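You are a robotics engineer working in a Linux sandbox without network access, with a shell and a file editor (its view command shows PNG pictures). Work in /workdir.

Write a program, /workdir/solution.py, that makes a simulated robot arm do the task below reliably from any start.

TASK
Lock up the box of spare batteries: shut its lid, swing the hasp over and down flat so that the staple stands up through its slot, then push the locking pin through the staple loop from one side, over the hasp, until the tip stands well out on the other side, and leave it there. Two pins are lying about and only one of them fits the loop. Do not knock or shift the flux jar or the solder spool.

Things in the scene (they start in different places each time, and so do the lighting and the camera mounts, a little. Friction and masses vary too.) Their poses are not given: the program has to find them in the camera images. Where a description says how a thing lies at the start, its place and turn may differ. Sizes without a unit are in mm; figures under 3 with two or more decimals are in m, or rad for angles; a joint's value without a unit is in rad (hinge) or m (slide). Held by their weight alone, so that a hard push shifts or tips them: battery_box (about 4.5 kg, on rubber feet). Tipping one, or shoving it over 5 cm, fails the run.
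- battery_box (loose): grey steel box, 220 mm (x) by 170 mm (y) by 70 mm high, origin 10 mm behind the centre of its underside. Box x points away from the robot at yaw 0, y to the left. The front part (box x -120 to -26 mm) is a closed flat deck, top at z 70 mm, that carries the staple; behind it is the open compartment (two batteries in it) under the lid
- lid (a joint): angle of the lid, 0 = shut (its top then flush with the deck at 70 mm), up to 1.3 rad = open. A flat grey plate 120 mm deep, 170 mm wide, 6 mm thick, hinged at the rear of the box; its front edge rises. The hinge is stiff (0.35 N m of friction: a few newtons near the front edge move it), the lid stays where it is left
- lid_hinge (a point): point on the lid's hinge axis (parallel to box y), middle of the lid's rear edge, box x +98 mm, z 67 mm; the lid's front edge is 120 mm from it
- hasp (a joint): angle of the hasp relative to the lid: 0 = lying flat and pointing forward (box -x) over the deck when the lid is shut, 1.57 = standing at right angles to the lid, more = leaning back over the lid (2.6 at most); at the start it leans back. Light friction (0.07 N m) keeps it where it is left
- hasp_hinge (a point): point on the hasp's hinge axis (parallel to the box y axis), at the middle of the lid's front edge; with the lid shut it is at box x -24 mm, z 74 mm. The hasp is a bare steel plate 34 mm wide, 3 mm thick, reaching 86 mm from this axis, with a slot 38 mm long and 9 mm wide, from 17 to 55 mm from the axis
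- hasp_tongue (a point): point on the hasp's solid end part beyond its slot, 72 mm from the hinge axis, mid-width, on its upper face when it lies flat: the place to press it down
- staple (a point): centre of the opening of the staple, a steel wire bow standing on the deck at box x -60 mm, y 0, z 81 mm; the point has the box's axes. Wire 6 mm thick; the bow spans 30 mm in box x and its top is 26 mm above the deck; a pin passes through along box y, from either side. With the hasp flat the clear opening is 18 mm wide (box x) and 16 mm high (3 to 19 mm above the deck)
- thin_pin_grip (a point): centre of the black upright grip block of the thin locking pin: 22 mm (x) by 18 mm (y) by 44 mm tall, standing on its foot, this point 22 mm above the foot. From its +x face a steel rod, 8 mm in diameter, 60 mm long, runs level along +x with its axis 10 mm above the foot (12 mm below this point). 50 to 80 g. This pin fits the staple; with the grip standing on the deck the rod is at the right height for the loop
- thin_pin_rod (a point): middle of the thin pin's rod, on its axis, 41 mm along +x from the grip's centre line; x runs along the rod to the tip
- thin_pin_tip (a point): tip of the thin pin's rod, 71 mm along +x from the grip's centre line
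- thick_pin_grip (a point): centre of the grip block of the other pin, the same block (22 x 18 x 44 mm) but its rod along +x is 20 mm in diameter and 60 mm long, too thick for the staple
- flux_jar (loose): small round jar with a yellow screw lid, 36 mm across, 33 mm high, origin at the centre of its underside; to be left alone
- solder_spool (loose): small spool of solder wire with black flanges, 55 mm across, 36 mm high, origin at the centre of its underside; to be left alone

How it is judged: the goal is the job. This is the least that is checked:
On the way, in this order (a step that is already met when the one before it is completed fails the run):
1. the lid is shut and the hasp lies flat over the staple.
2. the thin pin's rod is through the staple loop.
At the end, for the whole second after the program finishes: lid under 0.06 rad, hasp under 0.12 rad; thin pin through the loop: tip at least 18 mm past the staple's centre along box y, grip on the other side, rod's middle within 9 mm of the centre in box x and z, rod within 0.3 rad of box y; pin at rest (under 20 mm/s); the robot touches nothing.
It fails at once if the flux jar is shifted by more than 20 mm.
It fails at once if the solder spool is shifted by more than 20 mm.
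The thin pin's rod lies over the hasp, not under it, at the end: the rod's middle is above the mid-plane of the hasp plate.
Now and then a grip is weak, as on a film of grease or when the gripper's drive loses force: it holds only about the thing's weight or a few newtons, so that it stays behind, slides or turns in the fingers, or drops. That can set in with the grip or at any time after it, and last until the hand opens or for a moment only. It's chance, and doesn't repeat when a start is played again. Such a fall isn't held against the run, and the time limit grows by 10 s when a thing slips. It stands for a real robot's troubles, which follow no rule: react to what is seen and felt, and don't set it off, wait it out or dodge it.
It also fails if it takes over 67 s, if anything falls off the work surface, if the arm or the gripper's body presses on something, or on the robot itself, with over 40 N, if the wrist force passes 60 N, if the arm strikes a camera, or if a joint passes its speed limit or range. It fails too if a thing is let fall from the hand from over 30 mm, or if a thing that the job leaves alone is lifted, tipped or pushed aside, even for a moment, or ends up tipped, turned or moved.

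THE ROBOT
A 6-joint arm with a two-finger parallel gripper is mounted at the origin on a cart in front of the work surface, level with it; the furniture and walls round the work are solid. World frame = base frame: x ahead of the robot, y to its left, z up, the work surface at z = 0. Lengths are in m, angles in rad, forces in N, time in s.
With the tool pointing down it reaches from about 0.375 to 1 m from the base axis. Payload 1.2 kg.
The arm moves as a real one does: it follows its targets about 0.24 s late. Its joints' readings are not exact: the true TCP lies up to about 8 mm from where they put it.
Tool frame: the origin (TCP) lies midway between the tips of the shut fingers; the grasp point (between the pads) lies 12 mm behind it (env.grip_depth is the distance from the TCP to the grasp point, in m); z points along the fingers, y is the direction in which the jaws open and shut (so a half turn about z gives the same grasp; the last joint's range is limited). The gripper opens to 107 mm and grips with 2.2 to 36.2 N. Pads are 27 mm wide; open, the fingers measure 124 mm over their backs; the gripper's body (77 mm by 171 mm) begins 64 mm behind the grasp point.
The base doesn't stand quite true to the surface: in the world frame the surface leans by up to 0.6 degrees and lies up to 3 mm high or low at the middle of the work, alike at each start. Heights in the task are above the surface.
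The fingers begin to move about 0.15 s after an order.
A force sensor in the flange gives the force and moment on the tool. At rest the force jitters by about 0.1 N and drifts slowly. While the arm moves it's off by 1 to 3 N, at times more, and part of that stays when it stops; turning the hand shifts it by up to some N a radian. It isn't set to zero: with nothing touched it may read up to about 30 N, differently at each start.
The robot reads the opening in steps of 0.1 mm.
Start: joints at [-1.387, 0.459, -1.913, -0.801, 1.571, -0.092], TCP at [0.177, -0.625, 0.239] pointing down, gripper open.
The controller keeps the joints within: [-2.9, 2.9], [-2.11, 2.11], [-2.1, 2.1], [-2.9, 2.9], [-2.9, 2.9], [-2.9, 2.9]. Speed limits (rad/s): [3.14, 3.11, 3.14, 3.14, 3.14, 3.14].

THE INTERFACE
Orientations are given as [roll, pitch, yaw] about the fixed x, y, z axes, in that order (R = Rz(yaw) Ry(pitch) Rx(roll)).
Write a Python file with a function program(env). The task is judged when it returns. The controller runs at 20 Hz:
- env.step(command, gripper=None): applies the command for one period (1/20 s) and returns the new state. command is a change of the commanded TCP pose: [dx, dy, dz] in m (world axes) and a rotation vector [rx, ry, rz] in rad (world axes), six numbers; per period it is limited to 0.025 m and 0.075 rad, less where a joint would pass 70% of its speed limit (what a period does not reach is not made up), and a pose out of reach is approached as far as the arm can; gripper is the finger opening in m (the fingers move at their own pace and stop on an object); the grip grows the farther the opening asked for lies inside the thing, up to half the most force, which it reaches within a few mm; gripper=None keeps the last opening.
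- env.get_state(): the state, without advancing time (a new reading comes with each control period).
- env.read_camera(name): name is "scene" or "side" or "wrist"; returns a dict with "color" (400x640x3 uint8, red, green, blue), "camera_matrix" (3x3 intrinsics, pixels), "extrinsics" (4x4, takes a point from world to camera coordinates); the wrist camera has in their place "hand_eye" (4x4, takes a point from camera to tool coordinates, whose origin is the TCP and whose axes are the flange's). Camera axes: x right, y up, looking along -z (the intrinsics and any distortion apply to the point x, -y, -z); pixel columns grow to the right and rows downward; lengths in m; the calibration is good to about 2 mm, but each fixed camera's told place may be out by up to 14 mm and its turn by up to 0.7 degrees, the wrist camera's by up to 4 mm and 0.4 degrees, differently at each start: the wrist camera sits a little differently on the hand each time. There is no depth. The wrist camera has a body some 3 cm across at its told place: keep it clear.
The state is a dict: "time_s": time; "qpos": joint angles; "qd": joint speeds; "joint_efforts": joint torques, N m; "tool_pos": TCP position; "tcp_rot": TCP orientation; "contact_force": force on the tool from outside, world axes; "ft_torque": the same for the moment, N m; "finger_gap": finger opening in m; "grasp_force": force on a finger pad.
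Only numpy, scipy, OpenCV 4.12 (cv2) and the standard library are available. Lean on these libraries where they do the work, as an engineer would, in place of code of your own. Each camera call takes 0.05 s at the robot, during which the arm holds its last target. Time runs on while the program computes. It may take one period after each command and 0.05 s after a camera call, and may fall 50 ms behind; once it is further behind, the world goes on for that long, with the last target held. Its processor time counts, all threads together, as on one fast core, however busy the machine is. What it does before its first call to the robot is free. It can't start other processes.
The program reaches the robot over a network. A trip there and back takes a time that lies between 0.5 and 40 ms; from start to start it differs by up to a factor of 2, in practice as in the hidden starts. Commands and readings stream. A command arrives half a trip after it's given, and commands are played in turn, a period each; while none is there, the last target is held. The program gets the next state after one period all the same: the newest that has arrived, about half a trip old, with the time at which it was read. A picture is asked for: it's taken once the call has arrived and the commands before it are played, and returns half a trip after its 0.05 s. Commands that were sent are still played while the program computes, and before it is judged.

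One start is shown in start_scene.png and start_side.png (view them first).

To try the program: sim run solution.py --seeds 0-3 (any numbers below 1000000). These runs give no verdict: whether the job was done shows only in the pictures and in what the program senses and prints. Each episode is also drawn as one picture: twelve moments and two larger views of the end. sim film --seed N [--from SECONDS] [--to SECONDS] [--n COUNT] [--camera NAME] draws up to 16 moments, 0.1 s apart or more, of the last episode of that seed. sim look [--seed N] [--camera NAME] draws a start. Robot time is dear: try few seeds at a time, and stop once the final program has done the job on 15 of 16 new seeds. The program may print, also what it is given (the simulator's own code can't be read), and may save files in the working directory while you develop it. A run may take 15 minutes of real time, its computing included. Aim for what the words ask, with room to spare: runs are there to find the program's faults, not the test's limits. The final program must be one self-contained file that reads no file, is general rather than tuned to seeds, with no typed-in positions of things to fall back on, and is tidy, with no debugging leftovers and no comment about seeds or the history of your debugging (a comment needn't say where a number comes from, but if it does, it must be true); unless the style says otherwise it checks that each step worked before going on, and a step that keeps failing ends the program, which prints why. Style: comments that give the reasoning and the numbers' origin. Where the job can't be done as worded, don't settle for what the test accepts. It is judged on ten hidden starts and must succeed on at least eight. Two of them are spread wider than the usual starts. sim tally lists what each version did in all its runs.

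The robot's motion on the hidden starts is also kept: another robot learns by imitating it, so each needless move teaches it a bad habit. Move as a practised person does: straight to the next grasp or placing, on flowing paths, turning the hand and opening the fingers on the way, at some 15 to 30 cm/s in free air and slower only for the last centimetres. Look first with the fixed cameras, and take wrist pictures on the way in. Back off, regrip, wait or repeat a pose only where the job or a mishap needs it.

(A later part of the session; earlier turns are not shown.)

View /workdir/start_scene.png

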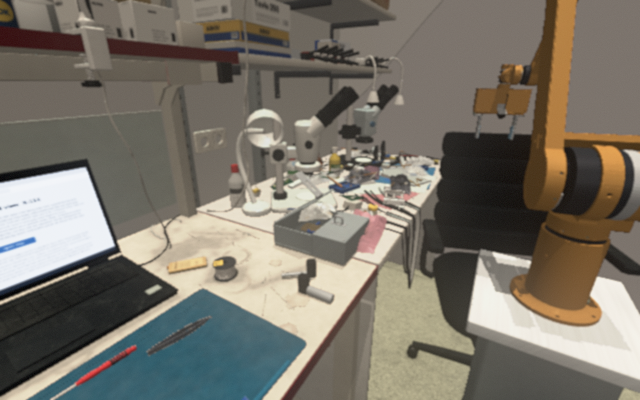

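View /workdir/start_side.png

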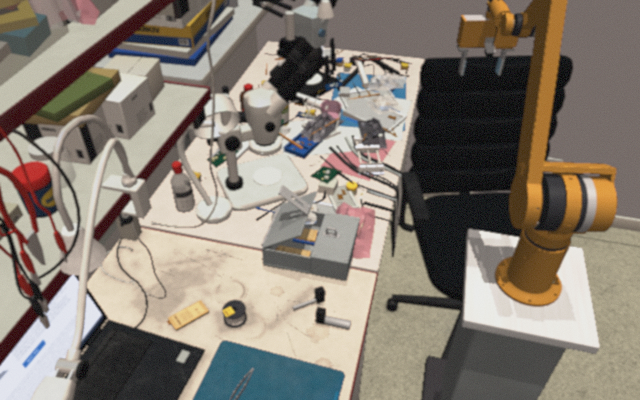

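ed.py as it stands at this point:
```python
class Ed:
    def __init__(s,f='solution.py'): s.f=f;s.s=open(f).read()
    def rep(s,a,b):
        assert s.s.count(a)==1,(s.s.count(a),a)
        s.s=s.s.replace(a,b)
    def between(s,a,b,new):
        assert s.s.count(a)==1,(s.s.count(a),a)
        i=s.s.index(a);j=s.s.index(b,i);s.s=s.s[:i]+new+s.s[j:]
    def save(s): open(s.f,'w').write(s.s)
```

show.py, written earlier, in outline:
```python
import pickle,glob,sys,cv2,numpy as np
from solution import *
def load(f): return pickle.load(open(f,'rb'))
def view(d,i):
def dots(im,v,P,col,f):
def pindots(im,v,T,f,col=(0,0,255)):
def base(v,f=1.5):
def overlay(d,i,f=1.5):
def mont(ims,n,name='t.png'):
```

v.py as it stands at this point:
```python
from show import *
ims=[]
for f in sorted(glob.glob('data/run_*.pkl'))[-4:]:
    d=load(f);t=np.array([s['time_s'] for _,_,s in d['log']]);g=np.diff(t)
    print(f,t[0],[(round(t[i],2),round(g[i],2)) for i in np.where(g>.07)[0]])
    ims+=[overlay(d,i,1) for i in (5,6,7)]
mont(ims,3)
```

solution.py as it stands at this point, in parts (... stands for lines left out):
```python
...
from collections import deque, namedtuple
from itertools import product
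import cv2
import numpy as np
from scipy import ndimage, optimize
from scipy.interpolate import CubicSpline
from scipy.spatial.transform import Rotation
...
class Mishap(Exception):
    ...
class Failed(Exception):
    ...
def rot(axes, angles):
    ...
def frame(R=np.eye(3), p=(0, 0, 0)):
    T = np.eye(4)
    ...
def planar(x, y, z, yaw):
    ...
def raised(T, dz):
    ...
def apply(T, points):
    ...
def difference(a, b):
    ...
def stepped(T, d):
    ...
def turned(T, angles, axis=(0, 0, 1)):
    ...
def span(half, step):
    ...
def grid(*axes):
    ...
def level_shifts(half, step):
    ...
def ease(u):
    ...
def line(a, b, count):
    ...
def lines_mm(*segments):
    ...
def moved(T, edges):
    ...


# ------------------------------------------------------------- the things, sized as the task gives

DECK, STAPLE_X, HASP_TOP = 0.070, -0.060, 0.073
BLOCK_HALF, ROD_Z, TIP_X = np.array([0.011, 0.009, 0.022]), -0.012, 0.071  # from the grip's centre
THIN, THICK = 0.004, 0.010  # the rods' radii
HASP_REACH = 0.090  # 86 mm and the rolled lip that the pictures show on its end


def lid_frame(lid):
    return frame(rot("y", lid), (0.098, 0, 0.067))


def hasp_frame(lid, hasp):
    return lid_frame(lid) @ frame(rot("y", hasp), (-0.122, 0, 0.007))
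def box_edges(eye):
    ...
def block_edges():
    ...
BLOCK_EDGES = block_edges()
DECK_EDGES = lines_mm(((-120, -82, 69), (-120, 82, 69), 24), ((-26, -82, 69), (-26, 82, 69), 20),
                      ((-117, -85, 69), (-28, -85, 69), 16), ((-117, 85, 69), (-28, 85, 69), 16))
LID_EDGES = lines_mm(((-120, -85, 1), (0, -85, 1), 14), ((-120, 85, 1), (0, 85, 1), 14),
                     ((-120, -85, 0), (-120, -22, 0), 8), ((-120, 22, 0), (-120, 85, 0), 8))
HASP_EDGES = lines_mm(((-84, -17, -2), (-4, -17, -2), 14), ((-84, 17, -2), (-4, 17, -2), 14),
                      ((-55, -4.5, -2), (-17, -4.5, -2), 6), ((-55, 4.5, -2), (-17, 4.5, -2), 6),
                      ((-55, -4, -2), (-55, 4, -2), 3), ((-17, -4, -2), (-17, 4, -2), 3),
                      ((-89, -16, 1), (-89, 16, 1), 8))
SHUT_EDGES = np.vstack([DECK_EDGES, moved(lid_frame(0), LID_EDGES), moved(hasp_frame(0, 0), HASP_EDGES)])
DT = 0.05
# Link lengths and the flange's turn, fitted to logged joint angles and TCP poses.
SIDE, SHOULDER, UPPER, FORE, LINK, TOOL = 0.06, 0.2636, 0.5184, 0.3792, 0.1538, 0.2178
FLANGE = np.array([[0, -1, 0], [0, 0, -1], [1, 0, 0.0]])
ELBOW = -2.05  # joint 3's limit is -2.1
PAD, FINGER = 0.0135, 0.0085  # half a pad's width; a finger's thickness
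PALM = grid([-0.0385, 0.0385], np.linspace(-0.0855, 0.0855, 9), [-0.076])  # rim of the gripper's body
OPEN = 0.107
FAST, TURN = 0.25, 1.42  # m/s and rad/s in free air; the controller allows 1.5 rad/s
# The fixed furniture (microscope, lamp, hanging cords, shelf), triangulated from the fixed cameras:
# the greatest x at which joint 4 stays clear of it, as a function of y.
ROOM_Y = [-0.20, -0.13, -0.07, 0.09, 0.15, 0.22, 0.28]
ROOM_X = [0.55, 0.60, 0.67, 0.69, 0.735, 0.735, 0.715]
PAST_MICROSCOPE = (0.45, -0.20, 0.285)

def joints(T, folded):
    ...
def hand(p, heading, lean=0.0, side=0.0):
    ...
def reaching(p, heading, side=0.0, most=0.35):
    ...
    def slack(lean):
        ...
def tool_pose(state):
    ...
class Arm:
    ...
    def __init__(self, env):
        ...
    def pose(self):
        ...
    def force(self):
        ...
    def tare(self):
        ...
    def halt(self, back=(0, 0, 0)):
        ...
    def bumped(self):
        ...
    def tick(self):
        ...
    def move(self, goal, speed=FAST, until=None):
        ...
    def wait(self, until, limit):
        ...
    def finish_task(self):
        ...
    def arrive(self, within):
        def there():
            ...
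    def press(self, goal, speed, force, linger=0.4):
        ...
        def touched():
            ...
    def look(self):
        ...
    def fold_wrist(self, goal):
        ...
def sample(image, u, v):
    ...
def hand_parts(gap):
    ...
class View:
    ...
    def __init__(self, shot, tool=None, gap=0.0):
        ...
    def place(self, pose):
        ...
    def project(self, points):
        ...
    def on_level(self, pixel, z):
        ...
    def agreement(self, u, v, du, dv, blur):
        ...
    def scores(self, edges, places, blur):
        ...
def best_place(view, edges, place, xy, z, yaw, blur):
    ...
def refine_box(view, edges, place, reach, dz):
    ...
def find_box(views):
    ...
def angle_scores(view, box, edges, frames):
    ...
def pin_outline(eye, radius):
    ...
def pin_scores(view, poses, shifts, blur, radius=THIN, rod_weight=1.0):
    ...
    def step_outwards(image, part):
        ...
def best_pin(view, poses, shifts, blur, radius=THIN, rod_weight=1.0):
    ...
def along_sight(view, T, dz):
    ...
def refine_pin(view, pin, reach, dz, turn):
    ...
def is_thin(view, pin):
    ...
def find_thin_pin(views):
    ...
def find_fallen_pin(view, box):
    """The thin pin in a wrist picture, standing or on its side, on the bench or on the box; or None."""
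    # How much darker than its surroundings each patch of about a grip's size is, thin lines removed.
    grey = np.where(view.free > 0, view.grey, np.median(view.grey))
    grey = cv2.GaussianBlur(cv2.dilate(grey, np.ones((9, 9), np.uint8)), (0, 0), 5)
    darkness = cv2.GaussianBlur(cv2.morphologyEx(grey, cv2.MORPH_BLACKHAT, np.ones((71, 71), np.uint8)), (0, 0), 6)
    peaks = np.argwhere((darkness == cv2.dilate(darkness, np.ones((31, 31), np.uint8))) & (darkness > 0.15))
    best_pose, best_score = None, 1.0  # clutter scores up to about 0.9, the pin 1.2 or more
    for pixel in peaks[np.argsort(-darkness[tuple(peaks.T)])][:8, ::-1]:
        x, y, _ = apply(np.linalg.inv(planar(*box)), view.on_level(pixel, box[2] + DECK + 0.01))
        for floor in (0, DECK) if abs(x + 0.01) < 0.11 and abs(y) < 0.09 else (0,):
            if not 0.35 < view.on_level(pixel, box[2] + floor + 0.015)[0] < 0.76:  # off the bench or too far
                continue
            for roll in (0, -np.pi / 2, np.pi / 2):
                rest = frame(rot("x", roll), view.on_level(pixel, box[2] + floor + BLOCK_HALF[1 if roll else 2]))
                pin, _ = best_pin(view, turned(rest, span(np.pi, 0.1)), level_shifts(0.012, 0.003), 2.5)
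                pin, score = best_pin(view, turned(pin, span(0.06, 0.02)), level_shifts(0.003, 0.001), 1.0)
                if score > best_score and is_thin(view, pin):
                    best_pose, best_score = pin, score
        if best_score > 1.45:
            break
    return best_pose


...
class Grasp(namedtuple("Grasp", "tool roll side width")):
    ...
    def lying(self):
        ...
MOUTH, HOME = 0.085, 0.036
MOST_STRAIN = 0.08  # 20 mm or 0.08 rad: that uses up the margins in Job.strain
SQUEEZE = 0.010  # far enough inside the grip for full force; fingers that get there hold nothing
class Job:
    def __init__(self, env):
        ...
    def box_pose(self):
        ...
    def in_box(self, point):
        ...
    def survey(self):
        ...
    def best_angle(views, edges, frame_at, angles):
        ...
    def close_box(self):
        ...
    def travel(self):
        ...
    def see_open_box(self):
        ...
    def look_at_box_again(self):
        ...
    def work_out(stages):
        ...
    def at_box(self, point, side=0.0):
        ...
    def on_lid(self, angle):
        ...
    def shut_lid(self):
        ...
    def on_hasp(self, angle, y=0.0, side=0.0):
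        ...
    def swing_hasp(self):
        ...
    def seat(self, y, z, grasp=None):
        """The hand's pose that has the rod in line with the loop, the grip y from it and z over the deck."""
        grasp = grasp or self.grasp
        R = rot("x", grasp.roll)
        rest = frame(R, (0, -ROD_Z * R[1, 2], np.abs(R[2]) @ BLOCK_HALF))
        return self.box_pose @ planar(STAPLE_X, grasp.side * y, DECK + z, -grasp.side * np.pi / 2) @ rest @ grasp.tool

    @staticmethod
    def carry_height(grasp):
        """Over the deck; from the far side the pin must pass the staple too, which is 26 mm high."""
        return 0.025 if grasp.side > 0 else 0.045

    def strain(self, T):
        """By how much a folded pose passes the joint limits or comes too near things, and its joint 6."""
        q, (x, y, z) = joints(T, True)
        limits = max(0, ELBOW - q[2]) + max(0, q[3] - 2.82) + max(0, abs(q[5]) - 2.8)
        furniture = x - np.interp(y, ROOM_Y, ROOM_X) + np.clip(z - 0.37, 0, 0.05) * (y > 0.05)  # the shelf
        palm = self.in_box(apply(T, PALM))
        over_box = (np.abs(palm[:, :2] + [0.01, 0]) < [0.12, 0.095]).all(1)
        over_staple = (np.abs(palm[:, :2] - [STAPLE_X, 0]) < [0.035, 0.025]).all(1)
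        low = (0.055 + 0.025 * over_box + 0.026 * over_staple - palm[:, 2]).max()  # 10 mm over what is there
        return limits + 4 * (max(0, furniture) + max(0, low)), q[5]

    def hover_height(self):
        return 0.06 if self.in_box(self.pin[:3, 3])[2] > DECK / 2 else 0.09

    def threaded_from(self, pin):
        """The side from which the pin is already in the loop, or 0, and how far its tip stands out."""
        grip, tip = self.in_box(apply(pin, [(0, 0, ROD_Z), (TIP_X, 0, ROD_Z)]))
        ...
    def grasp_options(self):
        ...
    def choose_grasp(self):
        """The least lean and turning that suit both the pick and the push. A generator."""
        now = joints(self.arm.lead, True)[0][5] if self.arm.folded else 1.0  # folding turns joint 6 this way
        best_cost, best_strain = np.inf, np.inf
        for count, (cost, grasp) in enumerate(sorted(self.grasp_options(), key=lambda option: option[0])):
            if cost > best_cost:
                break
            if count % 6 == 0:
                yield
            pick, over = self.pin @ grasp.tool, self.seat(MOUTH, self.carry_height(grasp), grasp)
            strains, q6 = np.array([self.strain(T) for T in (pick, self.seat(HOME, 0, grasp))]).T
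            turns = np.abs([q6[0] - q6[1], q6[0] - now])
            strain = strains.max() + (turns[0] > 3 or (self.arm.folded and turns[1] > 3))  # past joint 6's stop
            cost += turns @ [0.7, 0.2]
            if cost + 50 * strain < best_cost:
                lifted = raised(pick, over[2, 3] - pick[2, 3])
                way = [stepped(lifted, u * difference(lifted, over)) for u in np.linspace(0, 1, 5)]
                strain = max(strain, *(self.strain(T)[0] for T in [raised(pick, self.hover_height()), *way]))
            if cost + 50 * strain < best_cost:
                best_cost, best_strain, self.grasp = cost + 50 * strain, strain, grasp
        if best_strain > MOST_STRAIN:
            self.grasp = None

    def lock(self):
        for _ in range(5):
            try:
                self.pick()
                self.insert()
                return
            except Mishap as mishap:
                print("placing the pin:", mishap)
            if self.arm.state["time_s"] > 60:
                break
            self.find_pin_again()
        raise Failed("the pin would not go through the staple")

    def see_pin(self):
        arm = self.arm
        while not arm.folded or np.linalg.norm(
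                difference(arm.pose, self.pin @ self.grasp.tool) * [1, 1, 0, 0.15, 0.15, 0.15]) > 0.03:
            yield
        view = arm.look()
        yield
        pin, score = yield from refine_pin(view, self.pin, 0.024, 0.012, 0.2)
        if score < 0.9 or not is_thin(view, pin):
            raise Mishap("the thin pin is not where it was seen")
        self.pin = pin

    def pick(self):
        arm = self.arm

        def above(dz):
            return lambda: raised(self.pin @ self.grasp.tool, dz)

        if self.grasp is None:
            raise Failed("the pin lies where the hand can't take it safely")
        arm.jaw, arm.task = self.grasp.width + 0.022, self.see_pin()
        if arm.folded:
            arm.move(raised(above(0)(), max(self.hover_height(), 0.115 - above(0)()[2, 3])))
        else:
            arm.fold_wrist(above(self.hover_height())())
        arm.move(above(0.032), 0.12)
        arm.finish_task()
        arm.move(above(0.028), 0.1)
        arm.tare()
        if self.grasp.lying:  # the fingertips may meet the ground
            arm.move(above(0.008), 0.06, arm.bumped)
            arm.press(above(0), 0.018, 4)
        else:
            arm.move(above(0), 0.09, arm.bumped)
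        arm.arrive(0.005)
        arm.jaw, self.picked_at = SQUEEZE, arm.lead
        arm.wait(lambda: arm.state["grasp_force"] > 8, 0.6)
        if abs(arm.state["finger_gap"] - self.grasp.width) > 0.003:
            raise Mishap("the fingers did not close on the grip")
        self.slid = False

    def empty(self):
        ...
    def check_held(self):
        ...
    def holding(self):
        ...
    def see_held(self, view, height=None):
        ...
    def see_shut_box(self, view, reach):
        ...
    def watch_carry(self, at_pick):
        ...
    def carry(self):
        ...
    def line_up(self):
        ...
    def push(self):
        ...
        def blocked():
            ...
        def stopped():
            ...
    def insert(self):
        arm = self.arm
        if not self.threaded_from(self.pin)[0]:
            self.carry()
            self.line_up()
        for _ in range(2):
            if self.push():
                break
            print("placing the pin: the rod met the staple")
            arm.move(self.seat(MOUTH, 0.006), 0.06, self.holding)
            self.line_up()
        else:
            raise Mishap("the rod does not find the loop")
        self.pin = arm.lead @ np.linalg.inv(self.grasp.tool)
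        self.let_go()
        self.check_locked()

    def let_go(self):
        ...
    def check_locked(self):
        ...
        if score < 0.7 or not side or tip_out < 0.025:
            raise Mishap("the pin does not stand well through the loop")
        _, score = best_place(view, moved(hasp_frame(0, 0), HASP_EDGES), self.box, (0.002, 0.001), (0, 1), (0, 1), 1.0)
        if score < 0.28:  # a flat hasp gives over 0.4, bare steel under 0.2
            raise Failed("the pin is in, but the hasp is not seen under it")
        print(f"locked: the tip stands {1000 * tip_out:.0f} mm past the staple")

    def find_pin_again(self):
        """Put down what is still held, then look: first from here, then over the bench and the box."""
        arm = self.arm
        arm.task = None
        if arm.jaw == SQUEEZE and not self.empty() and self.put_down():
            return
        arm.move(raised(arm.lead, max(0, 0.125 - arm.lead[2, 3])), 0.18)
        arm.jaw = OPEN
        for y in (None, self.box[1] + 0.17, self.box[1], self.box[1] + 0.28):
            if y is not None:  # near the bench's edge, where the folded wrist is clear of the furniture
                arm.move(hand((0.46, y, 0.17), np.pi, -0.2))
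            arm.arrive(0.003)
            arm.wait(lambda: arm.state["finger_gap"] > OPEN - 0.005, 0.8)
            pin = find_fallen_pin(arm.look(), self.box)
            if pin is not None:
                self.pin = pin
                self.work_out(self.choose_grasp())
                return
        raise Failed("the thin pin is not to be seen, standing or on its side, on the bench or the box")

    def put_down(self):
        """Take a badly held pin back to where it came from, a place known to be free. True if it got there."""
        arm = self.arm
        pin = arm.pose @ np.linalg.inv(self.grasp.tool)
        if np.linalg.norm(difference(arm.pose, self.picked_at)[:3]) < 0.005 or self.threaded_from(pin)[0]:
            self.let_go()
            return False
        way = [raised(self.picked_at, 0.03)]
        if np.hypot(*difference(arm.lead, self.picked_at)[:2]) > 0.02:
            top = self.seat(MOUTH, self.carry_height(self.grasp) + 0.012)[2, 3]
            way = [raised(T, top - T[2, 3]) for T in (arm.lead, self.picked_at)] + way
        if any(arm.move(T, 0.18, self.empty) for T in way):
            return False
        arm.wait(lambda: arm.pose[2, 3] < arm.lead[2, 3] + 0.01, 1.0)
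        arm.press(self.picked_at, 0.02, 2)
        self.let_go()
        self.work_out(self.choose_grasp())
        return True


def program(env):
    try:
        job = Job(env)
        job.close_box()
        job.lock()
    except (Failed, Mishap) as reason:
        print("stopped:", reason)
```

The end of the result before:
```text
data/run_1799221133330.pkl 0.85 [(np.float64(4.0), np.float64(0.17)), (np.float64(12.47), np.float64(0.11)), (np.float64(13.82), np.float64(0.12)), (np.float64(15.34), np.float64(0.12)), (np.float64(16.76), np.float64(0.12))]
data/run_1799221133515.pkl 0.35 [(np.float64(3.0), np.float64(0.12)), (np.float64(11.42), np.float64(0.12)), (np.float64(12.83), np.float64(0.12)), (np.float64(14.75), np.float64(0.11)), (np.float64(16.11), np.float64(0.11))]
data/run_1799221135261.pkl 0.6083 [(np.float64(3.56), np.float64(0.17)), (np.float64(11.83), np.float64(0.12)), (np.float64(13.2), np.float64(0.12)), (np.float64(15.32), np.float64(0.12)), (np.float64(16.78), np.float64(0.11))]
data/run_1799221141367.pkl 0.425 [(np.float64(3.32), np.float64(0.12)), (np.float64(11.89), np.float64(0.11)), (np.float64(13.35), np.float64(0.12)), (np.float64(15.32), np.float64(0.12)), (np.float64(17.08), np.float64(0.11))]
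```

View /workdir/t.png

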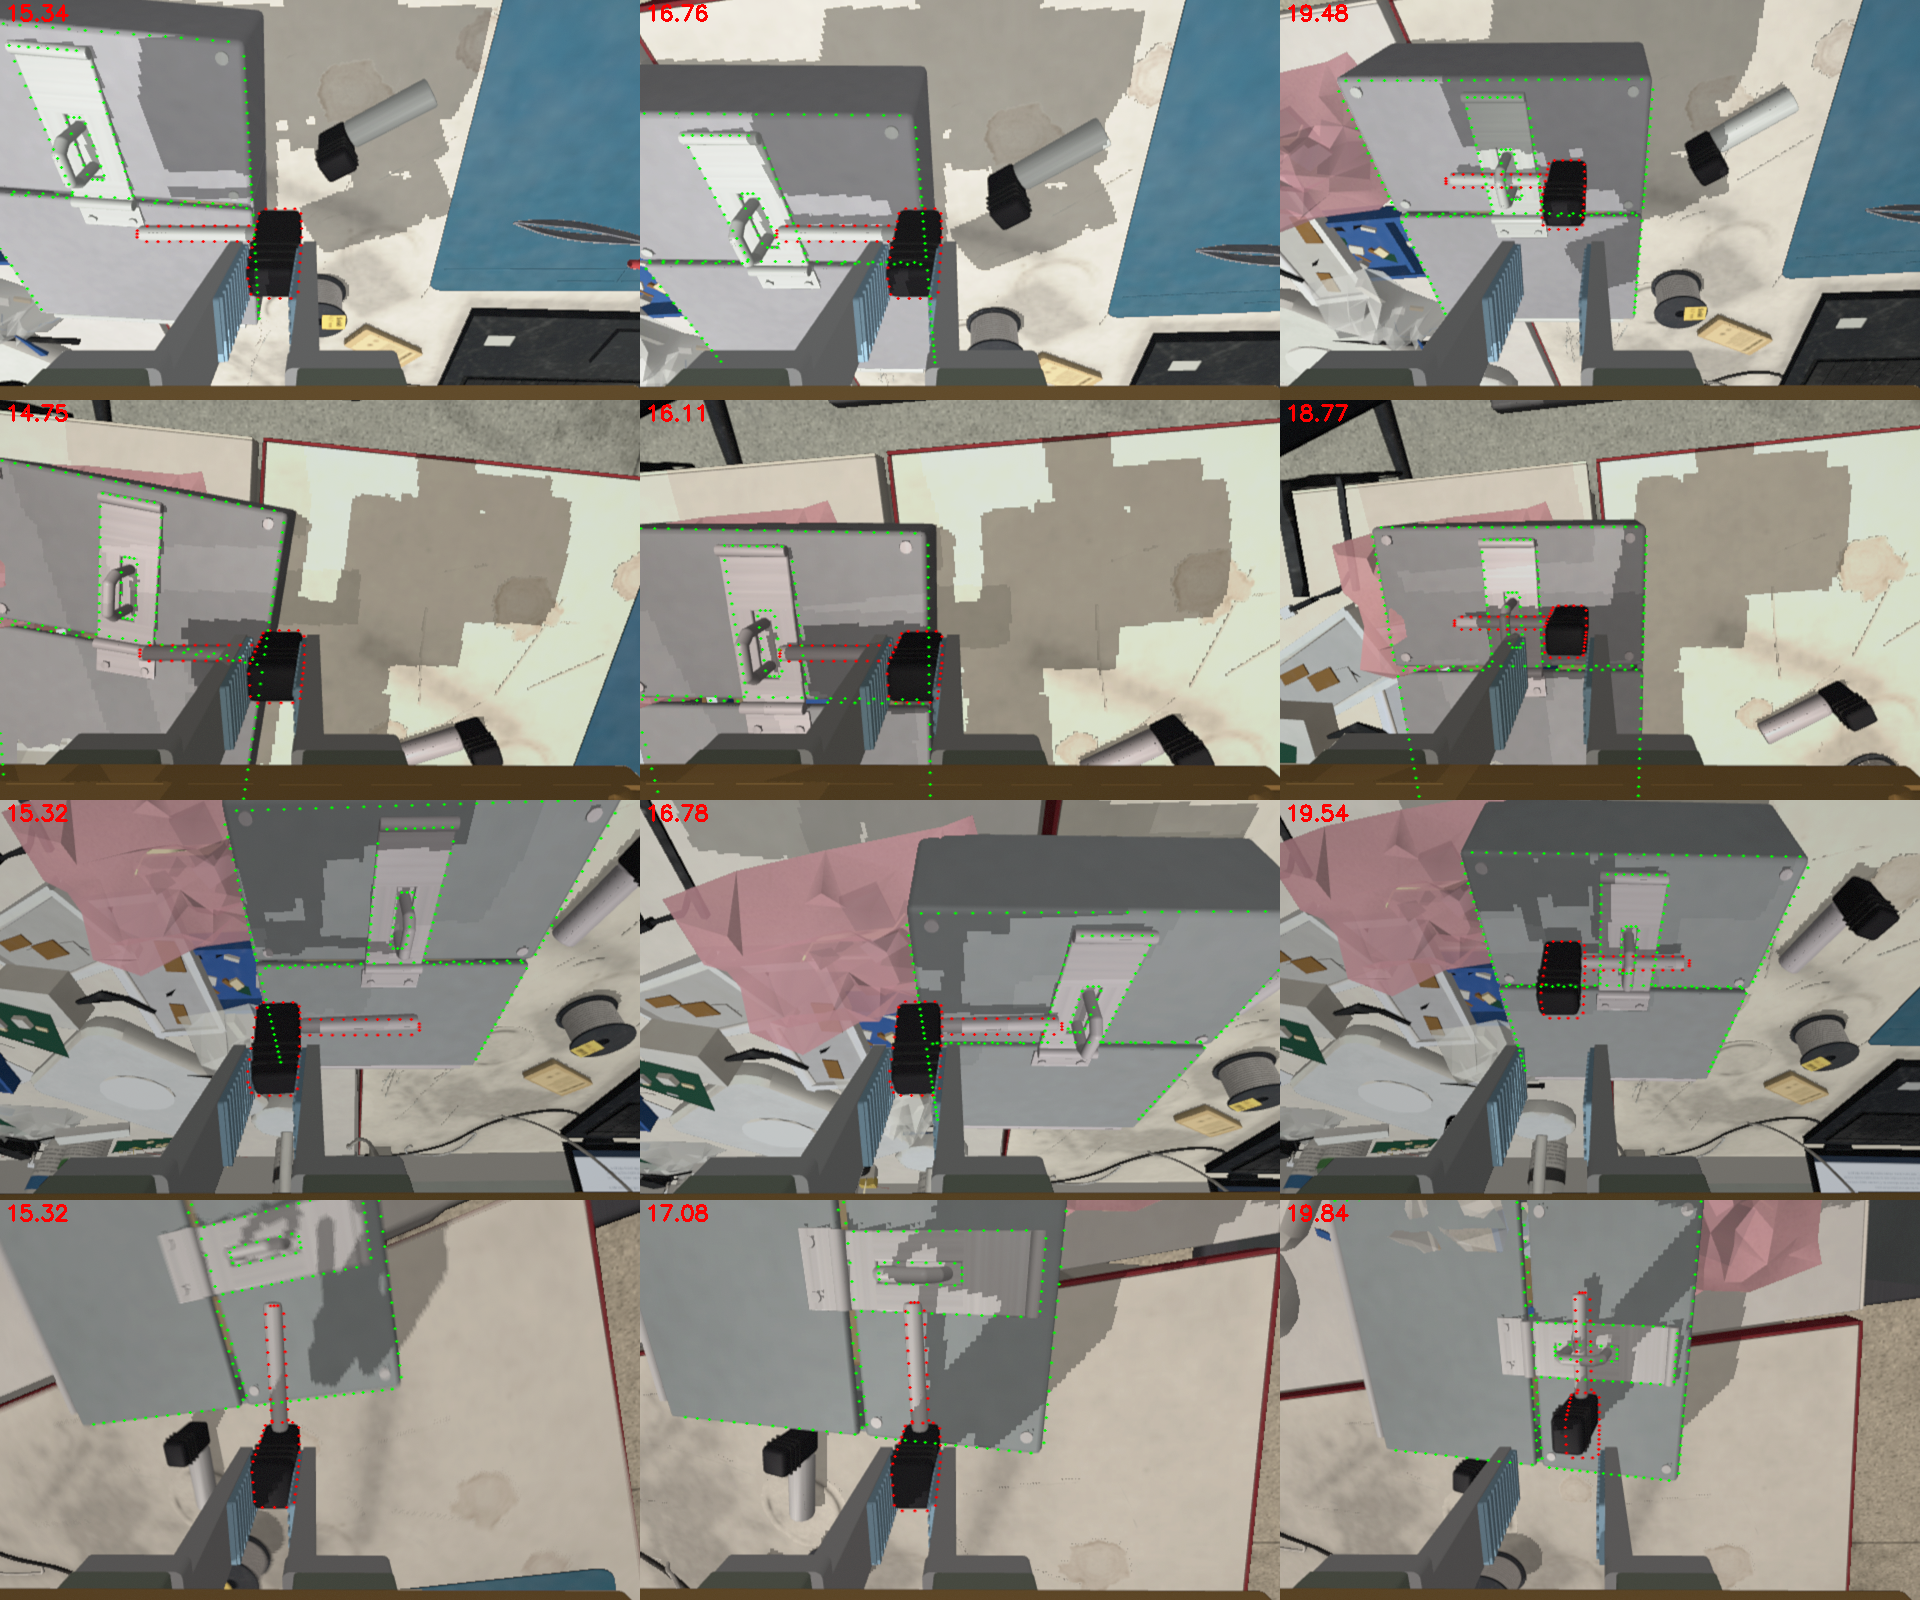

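```bash
cd /workdir && python - <<'E'
from ed import Ed
e=Ed()
e.rep('''        self.pin = arm.lead @ np.linalg.inv(self.grasp.tool)
        self.let_go()
''','''        self.pin = arm.lead @ np.linalg.inv(self.grasp.tool)
        if not self.grasp.lying:  # it will rock back onto its foot, about its rod
            self.pin = self.pin @ frame(p=(0, 0, ROD_Z)) @ frame(rot("x", -self.grasp.roll)) @ frame(p=(0, 0, -ROD_Z))
        self.let_go()
''')
e.save()
E
cat > hook.py <<'E'

def HOOK(G,l,jobs):
    st=dict(t0=None,n=0);step=l.step
    def s2(d,g=None):
        j=jobs[0]
        if g==SQUEEZE and j.arm.state['grasp_force']>8 and st['t0'] is None:
            st['t0']=j.arm.state['time_s'];st['delay']=DELAYS[int(j.box[0]*1e4)%len(DELAYS)]
        if st['t0'] and j.arm.state['time_s']>st['t0']+st['delay'] and st['n']<3:
            if st['n']==0: print('DROP',st['delay'],j.arm.state['time_s'],j.in_box(j.arm.state['tool_pos']))
            st['n']+=1;g=j.grasp.width+.004
        return step(d,g)
    l.step=s2
E
(cat solution.py wrap.py hook.py; echo "DELAYS=[0.45,0.8,1.1,1.4]") > dev.py; sim run dev.py --seeds 3,4,7,9 2>&1 | cut -c1-200 | grep -v "survey\|see_open\|shut_lid\|swing_hasp"
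```

```text
seed 3: ran (26.05 s, 0.77 s of it while the program computed)
  peaks (forces smoothed over 0.04 s; joint_speed as a share of its limit): {'wrist_N': 20.08, 'joint_speed': 0.56}
  printed:
     3.79 refine_box [0.57   0.0395 0.005  0.033 ] 0.7543 
     7.69 choose_grasp  ('[0.    0.    0.007 3.142 0.3   0.   ]', 1)
    12.16 refine_pin [ 0.601  0.299  0.027  0.     0.    -2.83 ] 1.5308 
    12.16 see_pin  
    13.36 pick  (0.01788, 18.068109154701233)
    13.52 see_held 0.0 ('[-0.001 -0.     0.008  3.142  0.3    0.   ]', 1)
    DROP 0.45 13.9167 [0.0396 0.2581 0.0622]
    placing the pin: the pin slipped out
    15.02 find_fallen_pin [ 0.612  0.261  0.013 -1.571  0.    -3.   ] 
    15.02 choose_grasp  ('[ 0.     0.002 -0.    -1.571  0.     0.3  ]', 1)
    16.15 refine_pin [ 0.612  0.261  0.012 -1.571  0.    -3.   ] 1.4523 
    16.15 see_pin  
    17.95 pick  (0.043954999999999994, 18.09146225452423)
    18.12 see_held 0.0 ('[-0.     0.002 -0.    -1.571  0.     0.3  ]', 1)
    19.98 refine_box [0.567  0.0395 0.0025 0.037 ] 0.324 
    20.03 see_held 0.0 ('[-0.001  0.002  0.    -1.571  0.     0.3  ]', 1)
    21.99 refine_box [0.5665 0.0385 0.0015 0.021 ] 0.3466 
    22.04 see_held 0.0 ('[-0.001  0.004  0.    -1.571  0.     0.3  ]', 1)
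    22.04 line_up  
    23.64 push 1.0 
    24.69 refine_box [0.5675 0.0385 0.0025 0.024 ] 0.4283 
    24.69 refine_pin [ 0.518  0.078  0.08  -1.571  0.    -1.55 ] 1.2448 
    locked: the tip stands 31 mm past the staple
    24.69 check_locked  
    data/run_1799221246499.pkl
seed 4: ran (46.49 s, 4.06 s of it while the program computed)
  peaks (forces smoothed over 0.04 s; joint_speed as a share of its limit): {'wrist_N': 19.66, 'joint_speed': 0.46}
  printed:
     3.62 refine_box [ 0.533   0.0503  0.     -0.159 ] 0.6725 
     6.17 choose_grasp  ('[ 0.     0.     0.008  3.142  0.4   -1.571]', 1)
    11.58 refine_pin [ 0.618  0.279  0.021  0.     0.    -2.145] 1.7539 
    11.58 see_pin  
    12.78 pick  (0.021903, 18.09824824333191)
    12.95 see_held 0.0 ('[-0.     0.002  0.009  3.142  0.4   -1.571]', 1)
    DROP 1.1 14.0 [0.0144 0.1909 0.1256]
    placing the pin: the pin slipped out
    15.22 find_fallen_pin  
    16.44 find_fallen_pin  
    17.87 find_fallen_pin  
    19.96 find_fallen_pin [ 0.523  0.25   0.012 -1.571  0.     1.74 ] 
    19.96 choose_grasp  ('[ 0.     0.006 -0.    -1.571  0.     0.   ]', -1)
    21.72 refine_pin [ 0.507  0.253  0.018 -1.571 -0.     1.489] 1.1482 
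    21.72 see_pin  
    placing the pin: the fingers did not close on the grip
    25.17 find_fallen_pin [0.509 0.254 0.025 0.    0.    1.42 ] 
    25.17 choose_grasp  ('[0.    0.    0.003 3.142 0.    1.571]', -1)
    26.91 refine_pin [0.51  0.252 0.024 0.    0.    1.44 ] 0.8084 
    placing the pin: the thin pin is not where it was seen
    27.66 find_fallen_pin  
    28.86 find_fallen_pin  
    30.27 find_fallen_pin  
    32.23 find_fallen_pin [ 0.513  0.253  0.012 -1.571  0.     1.7  ] 
    32.23 choose_grasp  ('[ 0.     0.006 -0.    -1.571  0.     0.   ]', -1)
    33.93 refine_pin [ 0.498  0.256  0.022 -1.571  0.     1.449] 1.1979 
    33.93 see_pin  
    placing the pin: the fingers did not close on the grip
    37.38 find_fallen_pin [0.499 0.256 0.025 0.    0.    1.38 ] 
    37.38 choose_grasp  ('[0.    0.    0.003 3.142 0.    1.571]', -1)
    39.07 refine_pin [0.497 0.254 0.039 0.    0.    1.43 ] 0.7744 
    placing the pin: the thin pin is not where it was seen
    39.82 find_fallen_pin  
    40.95 find_fallen_pin  
    42.67 find_fallen_pin  
    44.77 find_fallen_pin [ 0.503  0.255  0.012 -1.571  0.     1.66 ] 
    44.77 choose_grasp  ('[ 0.     0.006 -0.    -1.571  0.     0.   ]', -1)
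    stopped: the pin would not go through the staple
    data/run_1799221301806.pkl
seed 7: ran (24.57 s, 0.59 s of it while the program computed)
  peaks (forces smoothed over 0.04 s; joint_speed as a share of its limit): {'wrist_N': 21.05, 'joint_speed': 0.42}
  printed:
     3.67 refine_box [ 0.5693  0.0433  0.003  -0.11  ] 0.8076 
     6.08 choose_grasp  ('[ 0.     0.     0.003  3.142  0.    -1.571]', 1)
    12.29 refine_pin [ 0.495  0.261  0.022  0.     0.    -1.91 ] 1.6225 
    12.29 see_pin  
    13.54 pick  (0.021903, 18.09490442276001)
    13.71 see_held 0.0 ('[-0.001 -0.     0.004  3.142  0.    -1.571]', 1)
    DROP 0.45 14.1083 [-0.0977  0.2082  0.0534]
    placing the pin: the pin slipped out
    15.21 find_fallen_pin [ 0.493  0.264  0.026  0.     0.    -1.88 ] 
    15.21 choose_grasp  ('[ 0.     0.     0.003  3.142  0.    -1.571]', 1)
    16.19 refine_pin [ 0.493  0.265  0.023  0.     0.    -1.88 ] 1.6085 
    16.19 see_pin  
    17.44 pick  (0.021903, 18.082285523414612)
    17.60 see_held 0.0 ('[-0.001  0.     0.004  3.142  0.    -1.571]', 1)
    19.01 refine_box [ 0.5688  0.0428  0.0028 -0.124 ] 0.507 
    19.06 see_held 0.0 ('[-0.001 -0.     0.004  3.142  0.    -1.571]', 1)
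    20.52 refine_box [ 0.5692  0.0413  0.0028 -0.13  ] 0.4398 
    20.57 see_held 0.0 ('[-0.     0.001  0.001  3.142  0.    -1.571]', 1)
    20.57 line_up  
    22.27 push 1.0 
    23.22 refine_box [ 0.5708  0.0413  0.0008 -0.123 ] 0.5327 
    23.22 refine_pin [ 0.515  0.085  0.091  0.     0.    -1.711] 1.2453 
    locked: the tip stands 34 mm past the staple
    23.22 check_locked  
    data/run_1799221243439.pkl
seed 9: ran (25.82 s, 0.53 s of it while the program computed)
  peaks (forces smoothed over 0.04 s; joint_speed as a share of its limit): {'wrist_N': 22.87, 'joint_speed': 0.41}
  printed:
     3.68 refine_box [0.627  0.0465 0.005  0.111 ] 0.7619 
     6.63 choose_grasp  ('[ 0.     0.     0.006  3.142  0.2   -1.571]', 1)
    13.10 refine_pin [ 0.548  0.323  0.025  0.     0.    -0.433] 1.635 
    13.10 see_pin  
    14.40 pick  (0.021903, 18.099726140499115)
    14.56 see_held 0.0 ('[ 0.002 -0.     0.007  3.142  0.2   -1.571]', 1)
    DROP 1.1 15.6083 [-0.0506  0.2215  0.1231]
    placing the pin: the pin slipped out
    16.71 find_fallen_pin [ 0.554  0.2    0.027  0.     0.    -0.9  ] 
    16.71 choose_grasp  ('[ 0.     0.     0.006  3.142  0.2   -1.571]', 1)
    17.65 refine_pin [ 0.553  0.201  0.025  0.     0.    -0.91 ] 1.6349 
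    17.65 see_pin  
    18.85 pick  (0.021903, 18.099955916404724)
    19.01 see_held 1.0 ('[ 0.002  0.001  0.007  3.142  0.2   -1.571]', 1)
    20.22 refine_box [0.621  0.0525 0.0055 0.115 ] 0.5341 
    20.27 see_held 0.0 ('[ 0.002  0.001  0.007  3.142  0.2   -1.571]', 1)
    21.73 refine_box [0.621  0.052  0.0045 0.109 ] 0.4144 
    21.78 see_held 0.0 ('[ 0.002  0.003  0.003  3.142  0.2   -1.571]', 1)
    21.78 line_up  
    23.43 push 1.0 
    24.38 refine_box [0.622  0.051  0.0035 0.103 ] 0.6605 
    24.38 refine_pin [ 0.559  0.082  0.095  0.     0.    -1.462] 1.2534 
    locked: the tip stands 34 mm past the staple
    24.38 check_locked  
    data/run_1799221257552.pkl
seed 3 drawn, picture: /workdir/pics/film_47_3.png
seed 4 drawn, picture: /workdir/pics/film_47_4.png
seed 7 drawn, picture: /workdir/pics/film_47_7.png
seed 9 drawn, picture: /workdir/pics/film_47_9.png
4 run
```

```bash
cd /workdir && cat > v.py <<'E'
from show import *
d=load('data/run_1799221301806.pkl')
ims=[overlay(d,i,1) for i in range(5,11)]
d=load('data/run_1799221246499.pkl')
ims+=[overlay(d,i,1) for i in (8,9,10)]
mont(ims,3)
E
python v.py
```

View /workdir/t.png

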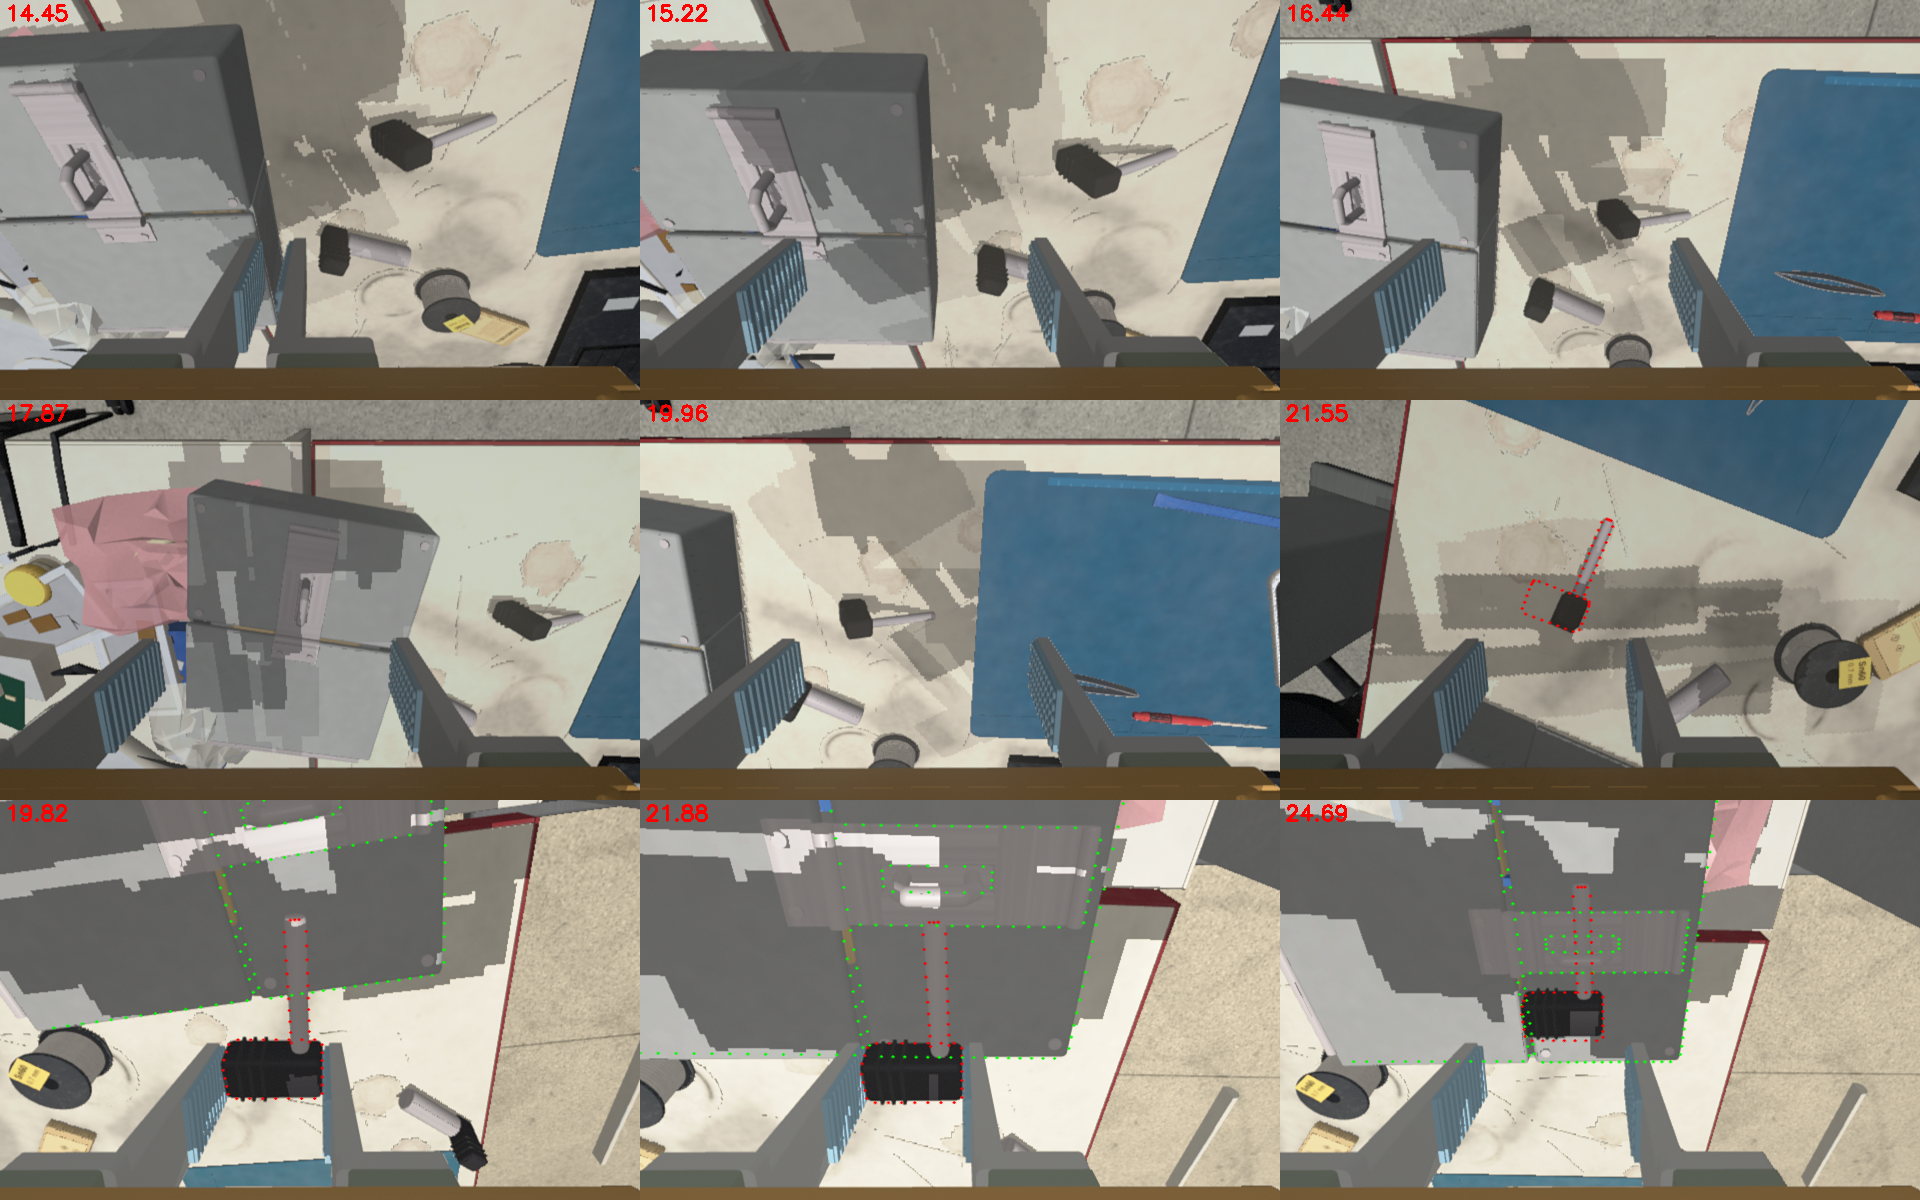

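```bash
cd /workdir && cat > e4.py <<'E'
from ed import Ed
e=Ed()
e.rep('''HASP_REACH = 0.090''','''# How a pin can rest, as roll and pitch: on its foot, on either side, on its head, on its head and its
# rod's tip (30 mm lower over 60 mm), or on its back with the rod upright.
RESTS = [(0, 0), (-np.pi / 2, 0), (np.pi / 2, 0), (np.pi, 0), (np.pi, np.arctan(0.5)), (0, -np.pi / 2)]
HASP_REACH = 0.090''')
e.rep('''def lid_frame(lid):''','''def rest_height(R):
    """Of the grip's centre over what it rests on, when the pin is turned by R."""
    return np.abs(R[2, :3]) @ BLOCK_HALF


def lid_frame(lid):''')
e.rep("np.abs(R[2]) @ BLOCK_HALF))","rest_height(R)))")
e.rep('''"""The thin pin in a wrist picture, standing or on its side, on the bench or on the box; or None."""''','''"""The thin pin in a wrist picture, however it rests, on the bench or on the box; or None."""''')
e.rep('''None, 1.0  # clutter scores up to about 0.9, the pin 1.2 or more''','''None, 1.0  # a true match gives 1.2 or more''')
e.rep('''            for roll in (0, -np.pi / 2, np.pi / 2):
                rest = frame(rot("x", roll), view.on_level(pixel, box[2] + floor + BLOCK_HALF[1 if roll else 2]))
''','''            for R in rot("xy", RESTS):
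                rest = frame(R, view.on_level(pixel, box[2] + floor + rest_height(R)))
''')
e.between("    def strain(self, T):","    def hover_height(self):",'''    def strain(self, T, gap=0.0):
        """By how much a folded pose passes the joint limits or comes too near things, and its joint 6."""
        q, (x, y, z) = joints(T, True)
        limits = max(0, ELBOW - q[2]) + max(0, q[3] - 2.82) + max(0, abs(q[5]) - 2.8)
        furniture = x - np.interp(y, ROOM_Y, ROOM_X) + np.clip(z - 0.37, 0, 0.05) * (y > 0.05)  # the shelf
        palm, fingers = (self.in_box(apply(T, points)) for points in (PALM, FINGERS * [1, gap / 2 + FINGER, 1]))
        over_box = (np.abs(palm[:, :2] + [0.01, 0]) < [0.12, 0.095]).all(1)
        over_staple = (np.abs(palm[:, :2] - [STAPLE_X, 0]) < [0.035, 0.025]).all(1)
        low = (0.055 + 0.025 * over_box + 0.026 * over_staple - palm[:, 2]).max()  # 10 mm over what is there
        at_wall = ([0.114, 0.089, DECK] - np.abs(fingers + [0.01, 0, 0])).min(1).max()  # 4 mm off the box
        return limits + 4 * (max(0, furniture) + max(0, low)) + 20 * max(0, at_wall), q[5]

    def on_box(self):
        return self.in_box(self.pin[:3, 3])[2] > DECK / 2 + 0.011

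''')
e.rep("return 0.06 if self.in_box(self.pin[:3, 3])[2] > DECK / 2 else 0.09","return 0.06 if self.on_box() else 0.09")
e.rep("OPEN = 0.107\n","FINGERS = grid([-PAD, PAD], [-1, 0, 1], [0, -0.03, -0.06])  # their outline; y is to be scaled\nOPEN, ROOM = 0.107, 0.022  # the widest opening; how much wider than the grip the jaws come down\n")
e.rep("self.grasp.width + 0.022","self.grasp.width + ROOM")
e.rep("strains, q6 = np.array([self.strain(T) for T in (pick, self.seat(HOME, 0, grasp))]).T","strains, q6 = np.transpose([self.strain(pick, grasp.width + ROOM), self.strain(self.seat(HOME, 0, grasp))])")
e.between("    def find_pin_again(self):","    def put_down(self):",'''    def find_pin_again(self):
        """After a mishap: put down what is still held, or else find the pin, and choose a new grasp."""
        arm = self.arm
        arm.task = None
        if not (arm.jaw == SQUEEZE and not self.empty() and self.put_down()):
            for _ in range(3):
                self.search()
                if abs(self.pin[2, 0]) < 0.2 and self.pin[2, 2] > -0.5:  # on its foot or its side
                    break
                self.topple()
            else:
                raise Failed("the fallen pin would not tip onto its side")
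        self.work_out(self.choose_grasp())

    def search(self):
        """Look from here first, then from over the bench and the box."""
        arm = self.arm
        arm.move(raised(arm.lead, max(0, 0.125 - arm.lead[2, 3])), 0.18)
        arm.jaw = OPEN
        for y in (None, self.box[1] + 0.17, self.box[1], self.box[1] + 0.28):
            if y is not None:  # near the bench's edge, where the folded wrist is clear of the furniture
                arm.move(hand((0.46, y, 0.17), np.pi, -0.2))
            arm.arrive(0.003)
            arm.wait(lambda: arm.state["finger_gap"] > OPEN - 0.005, 0.8)
            pin = find_fallen_pin(arm.look(), self.box)
            if pin is not None:
                self.pin = pin
                return
        raise Failed("the thin pin is not to be seen on the bench or the box")

    def topple(self):
        """No grasp from above can bring an upended pin's rod down to the loop, so nudge it onto its side:
        towards the middle of the box if it is on it, else away from it. It tips after some 15 mm."""
        arm = self.arm
        spot, across = apply(self.pin, (0, 0, ROD_Z)), self.pin[:3, 1]
        spot[2] = self.pin[2, 3] - rest_height(self.pin) + 0.033
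        away = across * np.sign(across @ (spot - self.box[:3])) * (-1 if self.on_box() else 1)
        now, options = joints(arm.lead, True)[0][5], []
        for way, half, lean in product((1, -1), (1, -1), span(0.6, 0.2)):
            heading = np.arctan2(across[1], across[0]) + half * np.pi / 2
            start, end = (hand(spot + way * d * away + [0, 0, PAD * abs(np.sin(lean))], heading, lean)
                          for d in (-0.032, 0.014))
            strains, q6 = np.transpose([self.strain(start), self.strain(end)])
            strain = strains.max() + (abs(q6[0] - now) > 3)
            options.append((50 * strain + 2 * abs(lean) + 2 * (way < 0) + 0.3 * abs(q6[0] - now), strain, start, end))
        _, strain, start, end = min(options, key=lambda option: option[0])
        if strain > MOST_STRAIN:
            raise Failed("the pin has fallen where the hand can't reach it safely")
        arm.jaw = 0.0
        arm.move(raised(start, max(0.04, 0.115 - start[2, 3])))
        arm.tare()
        arm.move(start, 0.12, arm.bumped)
        arm.move(end, 0.07, arm.bumped)

''')
e.rep('''        self.let_go()
        self.work_out(self.choose_grasp())
        return True''','''        self.let_go()
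        return True''')
e.between("    def lock(self):","    def see_pin(self):",'''    def lock(self):
        for attempt in range(5):
            try:
                if attempt:
                    self.find_pin_again()
                self.pick()
                self.insert()
                return
            except Mishap as mishap:
                print("placing the pin:", mishap)
            if self.arm.state["time_s"] > 60:  # too late for another try
                break
        raise Failed("the pin would not go through the staple")

''')
e.save()
E
python e4.py; cat > v.py <<'E'
from show import *
import time
ims=[]
for f in sorted(glob.glob('data/run_*.pkl'))[-4:]:
    d=load(f)
    for m in d['marks']:
        if m[0]=='find_fallen_pin':
            v=view(d,m[2]-1);t=time.process_time();p=find_fallen_pin(v,m[3]['box']);t=time.process_time()-t
            print(f[-10:],m[1],None if p is None else (p[:3,3],Rotation.from_matrix(p[:3,:3]).as_euler('xyz').round(2),best_pin(v,p[None],np.zeros((1,3)),1.)[1]),'%.2f'%t)
E
OMP_NUM_THREADS=1 python v.py;OMP_NUM_THREADS=1 python mc.py | head -3
```

```text
243439.pkl 15.2083 (array([0.4934, 0.2645, 0.0258]), array([ 0.  ,  0.  , -1.88]), np.float32(1.6116807)) 0.94
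246499.pkl 15.0167 (array([0.6121, 0.2609, 0.0125]), array([-1.57,  0.  , -3.  ]), np.float32(1.5821067)) 0.57
257552.pkl 16.7083 (array([0.5537, 0.1997, 0.0265]), array([ 0. ,  0. , -0.9]), np.float32(1.6290427)) 0.31
301806.pkl 15.2167 (array([0.518 , 0.2527, 0.0277]), array([3.14, 0.46, 1.42]), np.float32(1.5708592)) 0.25
301806.pkl 16.4417 (array([0.5182, 0.2535, 0.0277]), array([3.14, 0.46, 1.44]), np.float32(1.6331066)) 0.25
301806.pkl 17.8667 (array([0.5185, 0.2497, 0.0277]), array([3.14, 0.46, 1.42]), np.float32(1.5278426)) 0.27
301806.pkl 19.9583 (array([0.5169, 0.2546, 0.0277]), array([3.14, 0.46, 1.44]), np.float32(1.6616753)) 0.70
301806.pkl 25.1667 (array([0.5102, 0.2544, 0.0277]), array([3.14, 0.46, 1.44]), np.float32(1.6721511)) 0.53
301806.pkl 27.6583 (array([0.5078, 0.254 , 0.0277]), array([3.14, 0.46, 1.42]), np.float32(1.6913178)) 0.28
301806.pkl 28.8583 (array([0.5087, 0.2551, 0.0277]), array([3.14, 0.46, 1.4 ]), np.float32(1.652783)) 0.28
301806.pkl 30.275 (array([0.5096, 0.2512, 0.0277]), array([3.14, 0.46, 1.4 ]), np.float32(1.604656)) 0.30
301806.pkl 32.225 (array([0.5079, 0.2559, 0.0277]), array([3.14, 0.46, 1.42]), np.float32(1.6761967)) 0.50
301806.pkl 37.3833 (array([0.5006, 0.2563, 0.0277]), array([3.14, 0.46, 1.4 ]), np.float32(1.6844623)) 0.28
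301806.pkl 39.8167 (array([0.4983, 0.2559, 0.0277]), array([3.14, 0.46, 1.38]), np.float32(1.6794205)) 0.28
301806.pkl 40.95 (array([0.5   , 0.2569, 0.0277]), array([3.14, 0.46, 1.38]), np.float32(1.6394284)) 0.19
301806.pkl 42.6667 (array([0.5008, 0.2527, 0.0277]), array([3.14, 0.46, 1.38]), np.float32(1.5937744)) 0.14
301806.pkl 44.775 (array([0.4981, 0.2579, 0.0277]), array([3.14, 0.46, 1.36]), np.float32(1.7146217)) 0.28
[[ 1.     1.     0.6   -1.     0.     0.68   0.168  1.48   0.142  0.102  0.254  0.026  0.     0.     0.   ]
 [ 1.     0.     0.1    1.     0.2    0.587  0.217  2.97  -0.056  0.175  0.226  0.     0.     0.     0.   ]]
multiprocessing.pool.RemoteTraceback: 
"""
Traceback (most recent call last):
  File "/workdir/mc.py", line 23, in one
    return case(box,p)
  File "/workdir/mc.py", line 12, in case
    g=j.grasp;E=Rotation.from_matrix(g.tool[:3,:3]).as_euler('xyz')
                                     ^^^^^^
AttributeError: 'NoneType' object has no attribute 'tool'
"""

The above exception was the direct cause of the following exception:

Traceback (most recent call last):
  File "/workdir/mc.py", line 27, in <module>
    R=np.array(Pool(4).map(one,range(600)))
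               ~~~~~~~~~~~^^^^^^^^^^^^^^^^
AttributeError: 'NoneType' object has no attribute 'tool'
```

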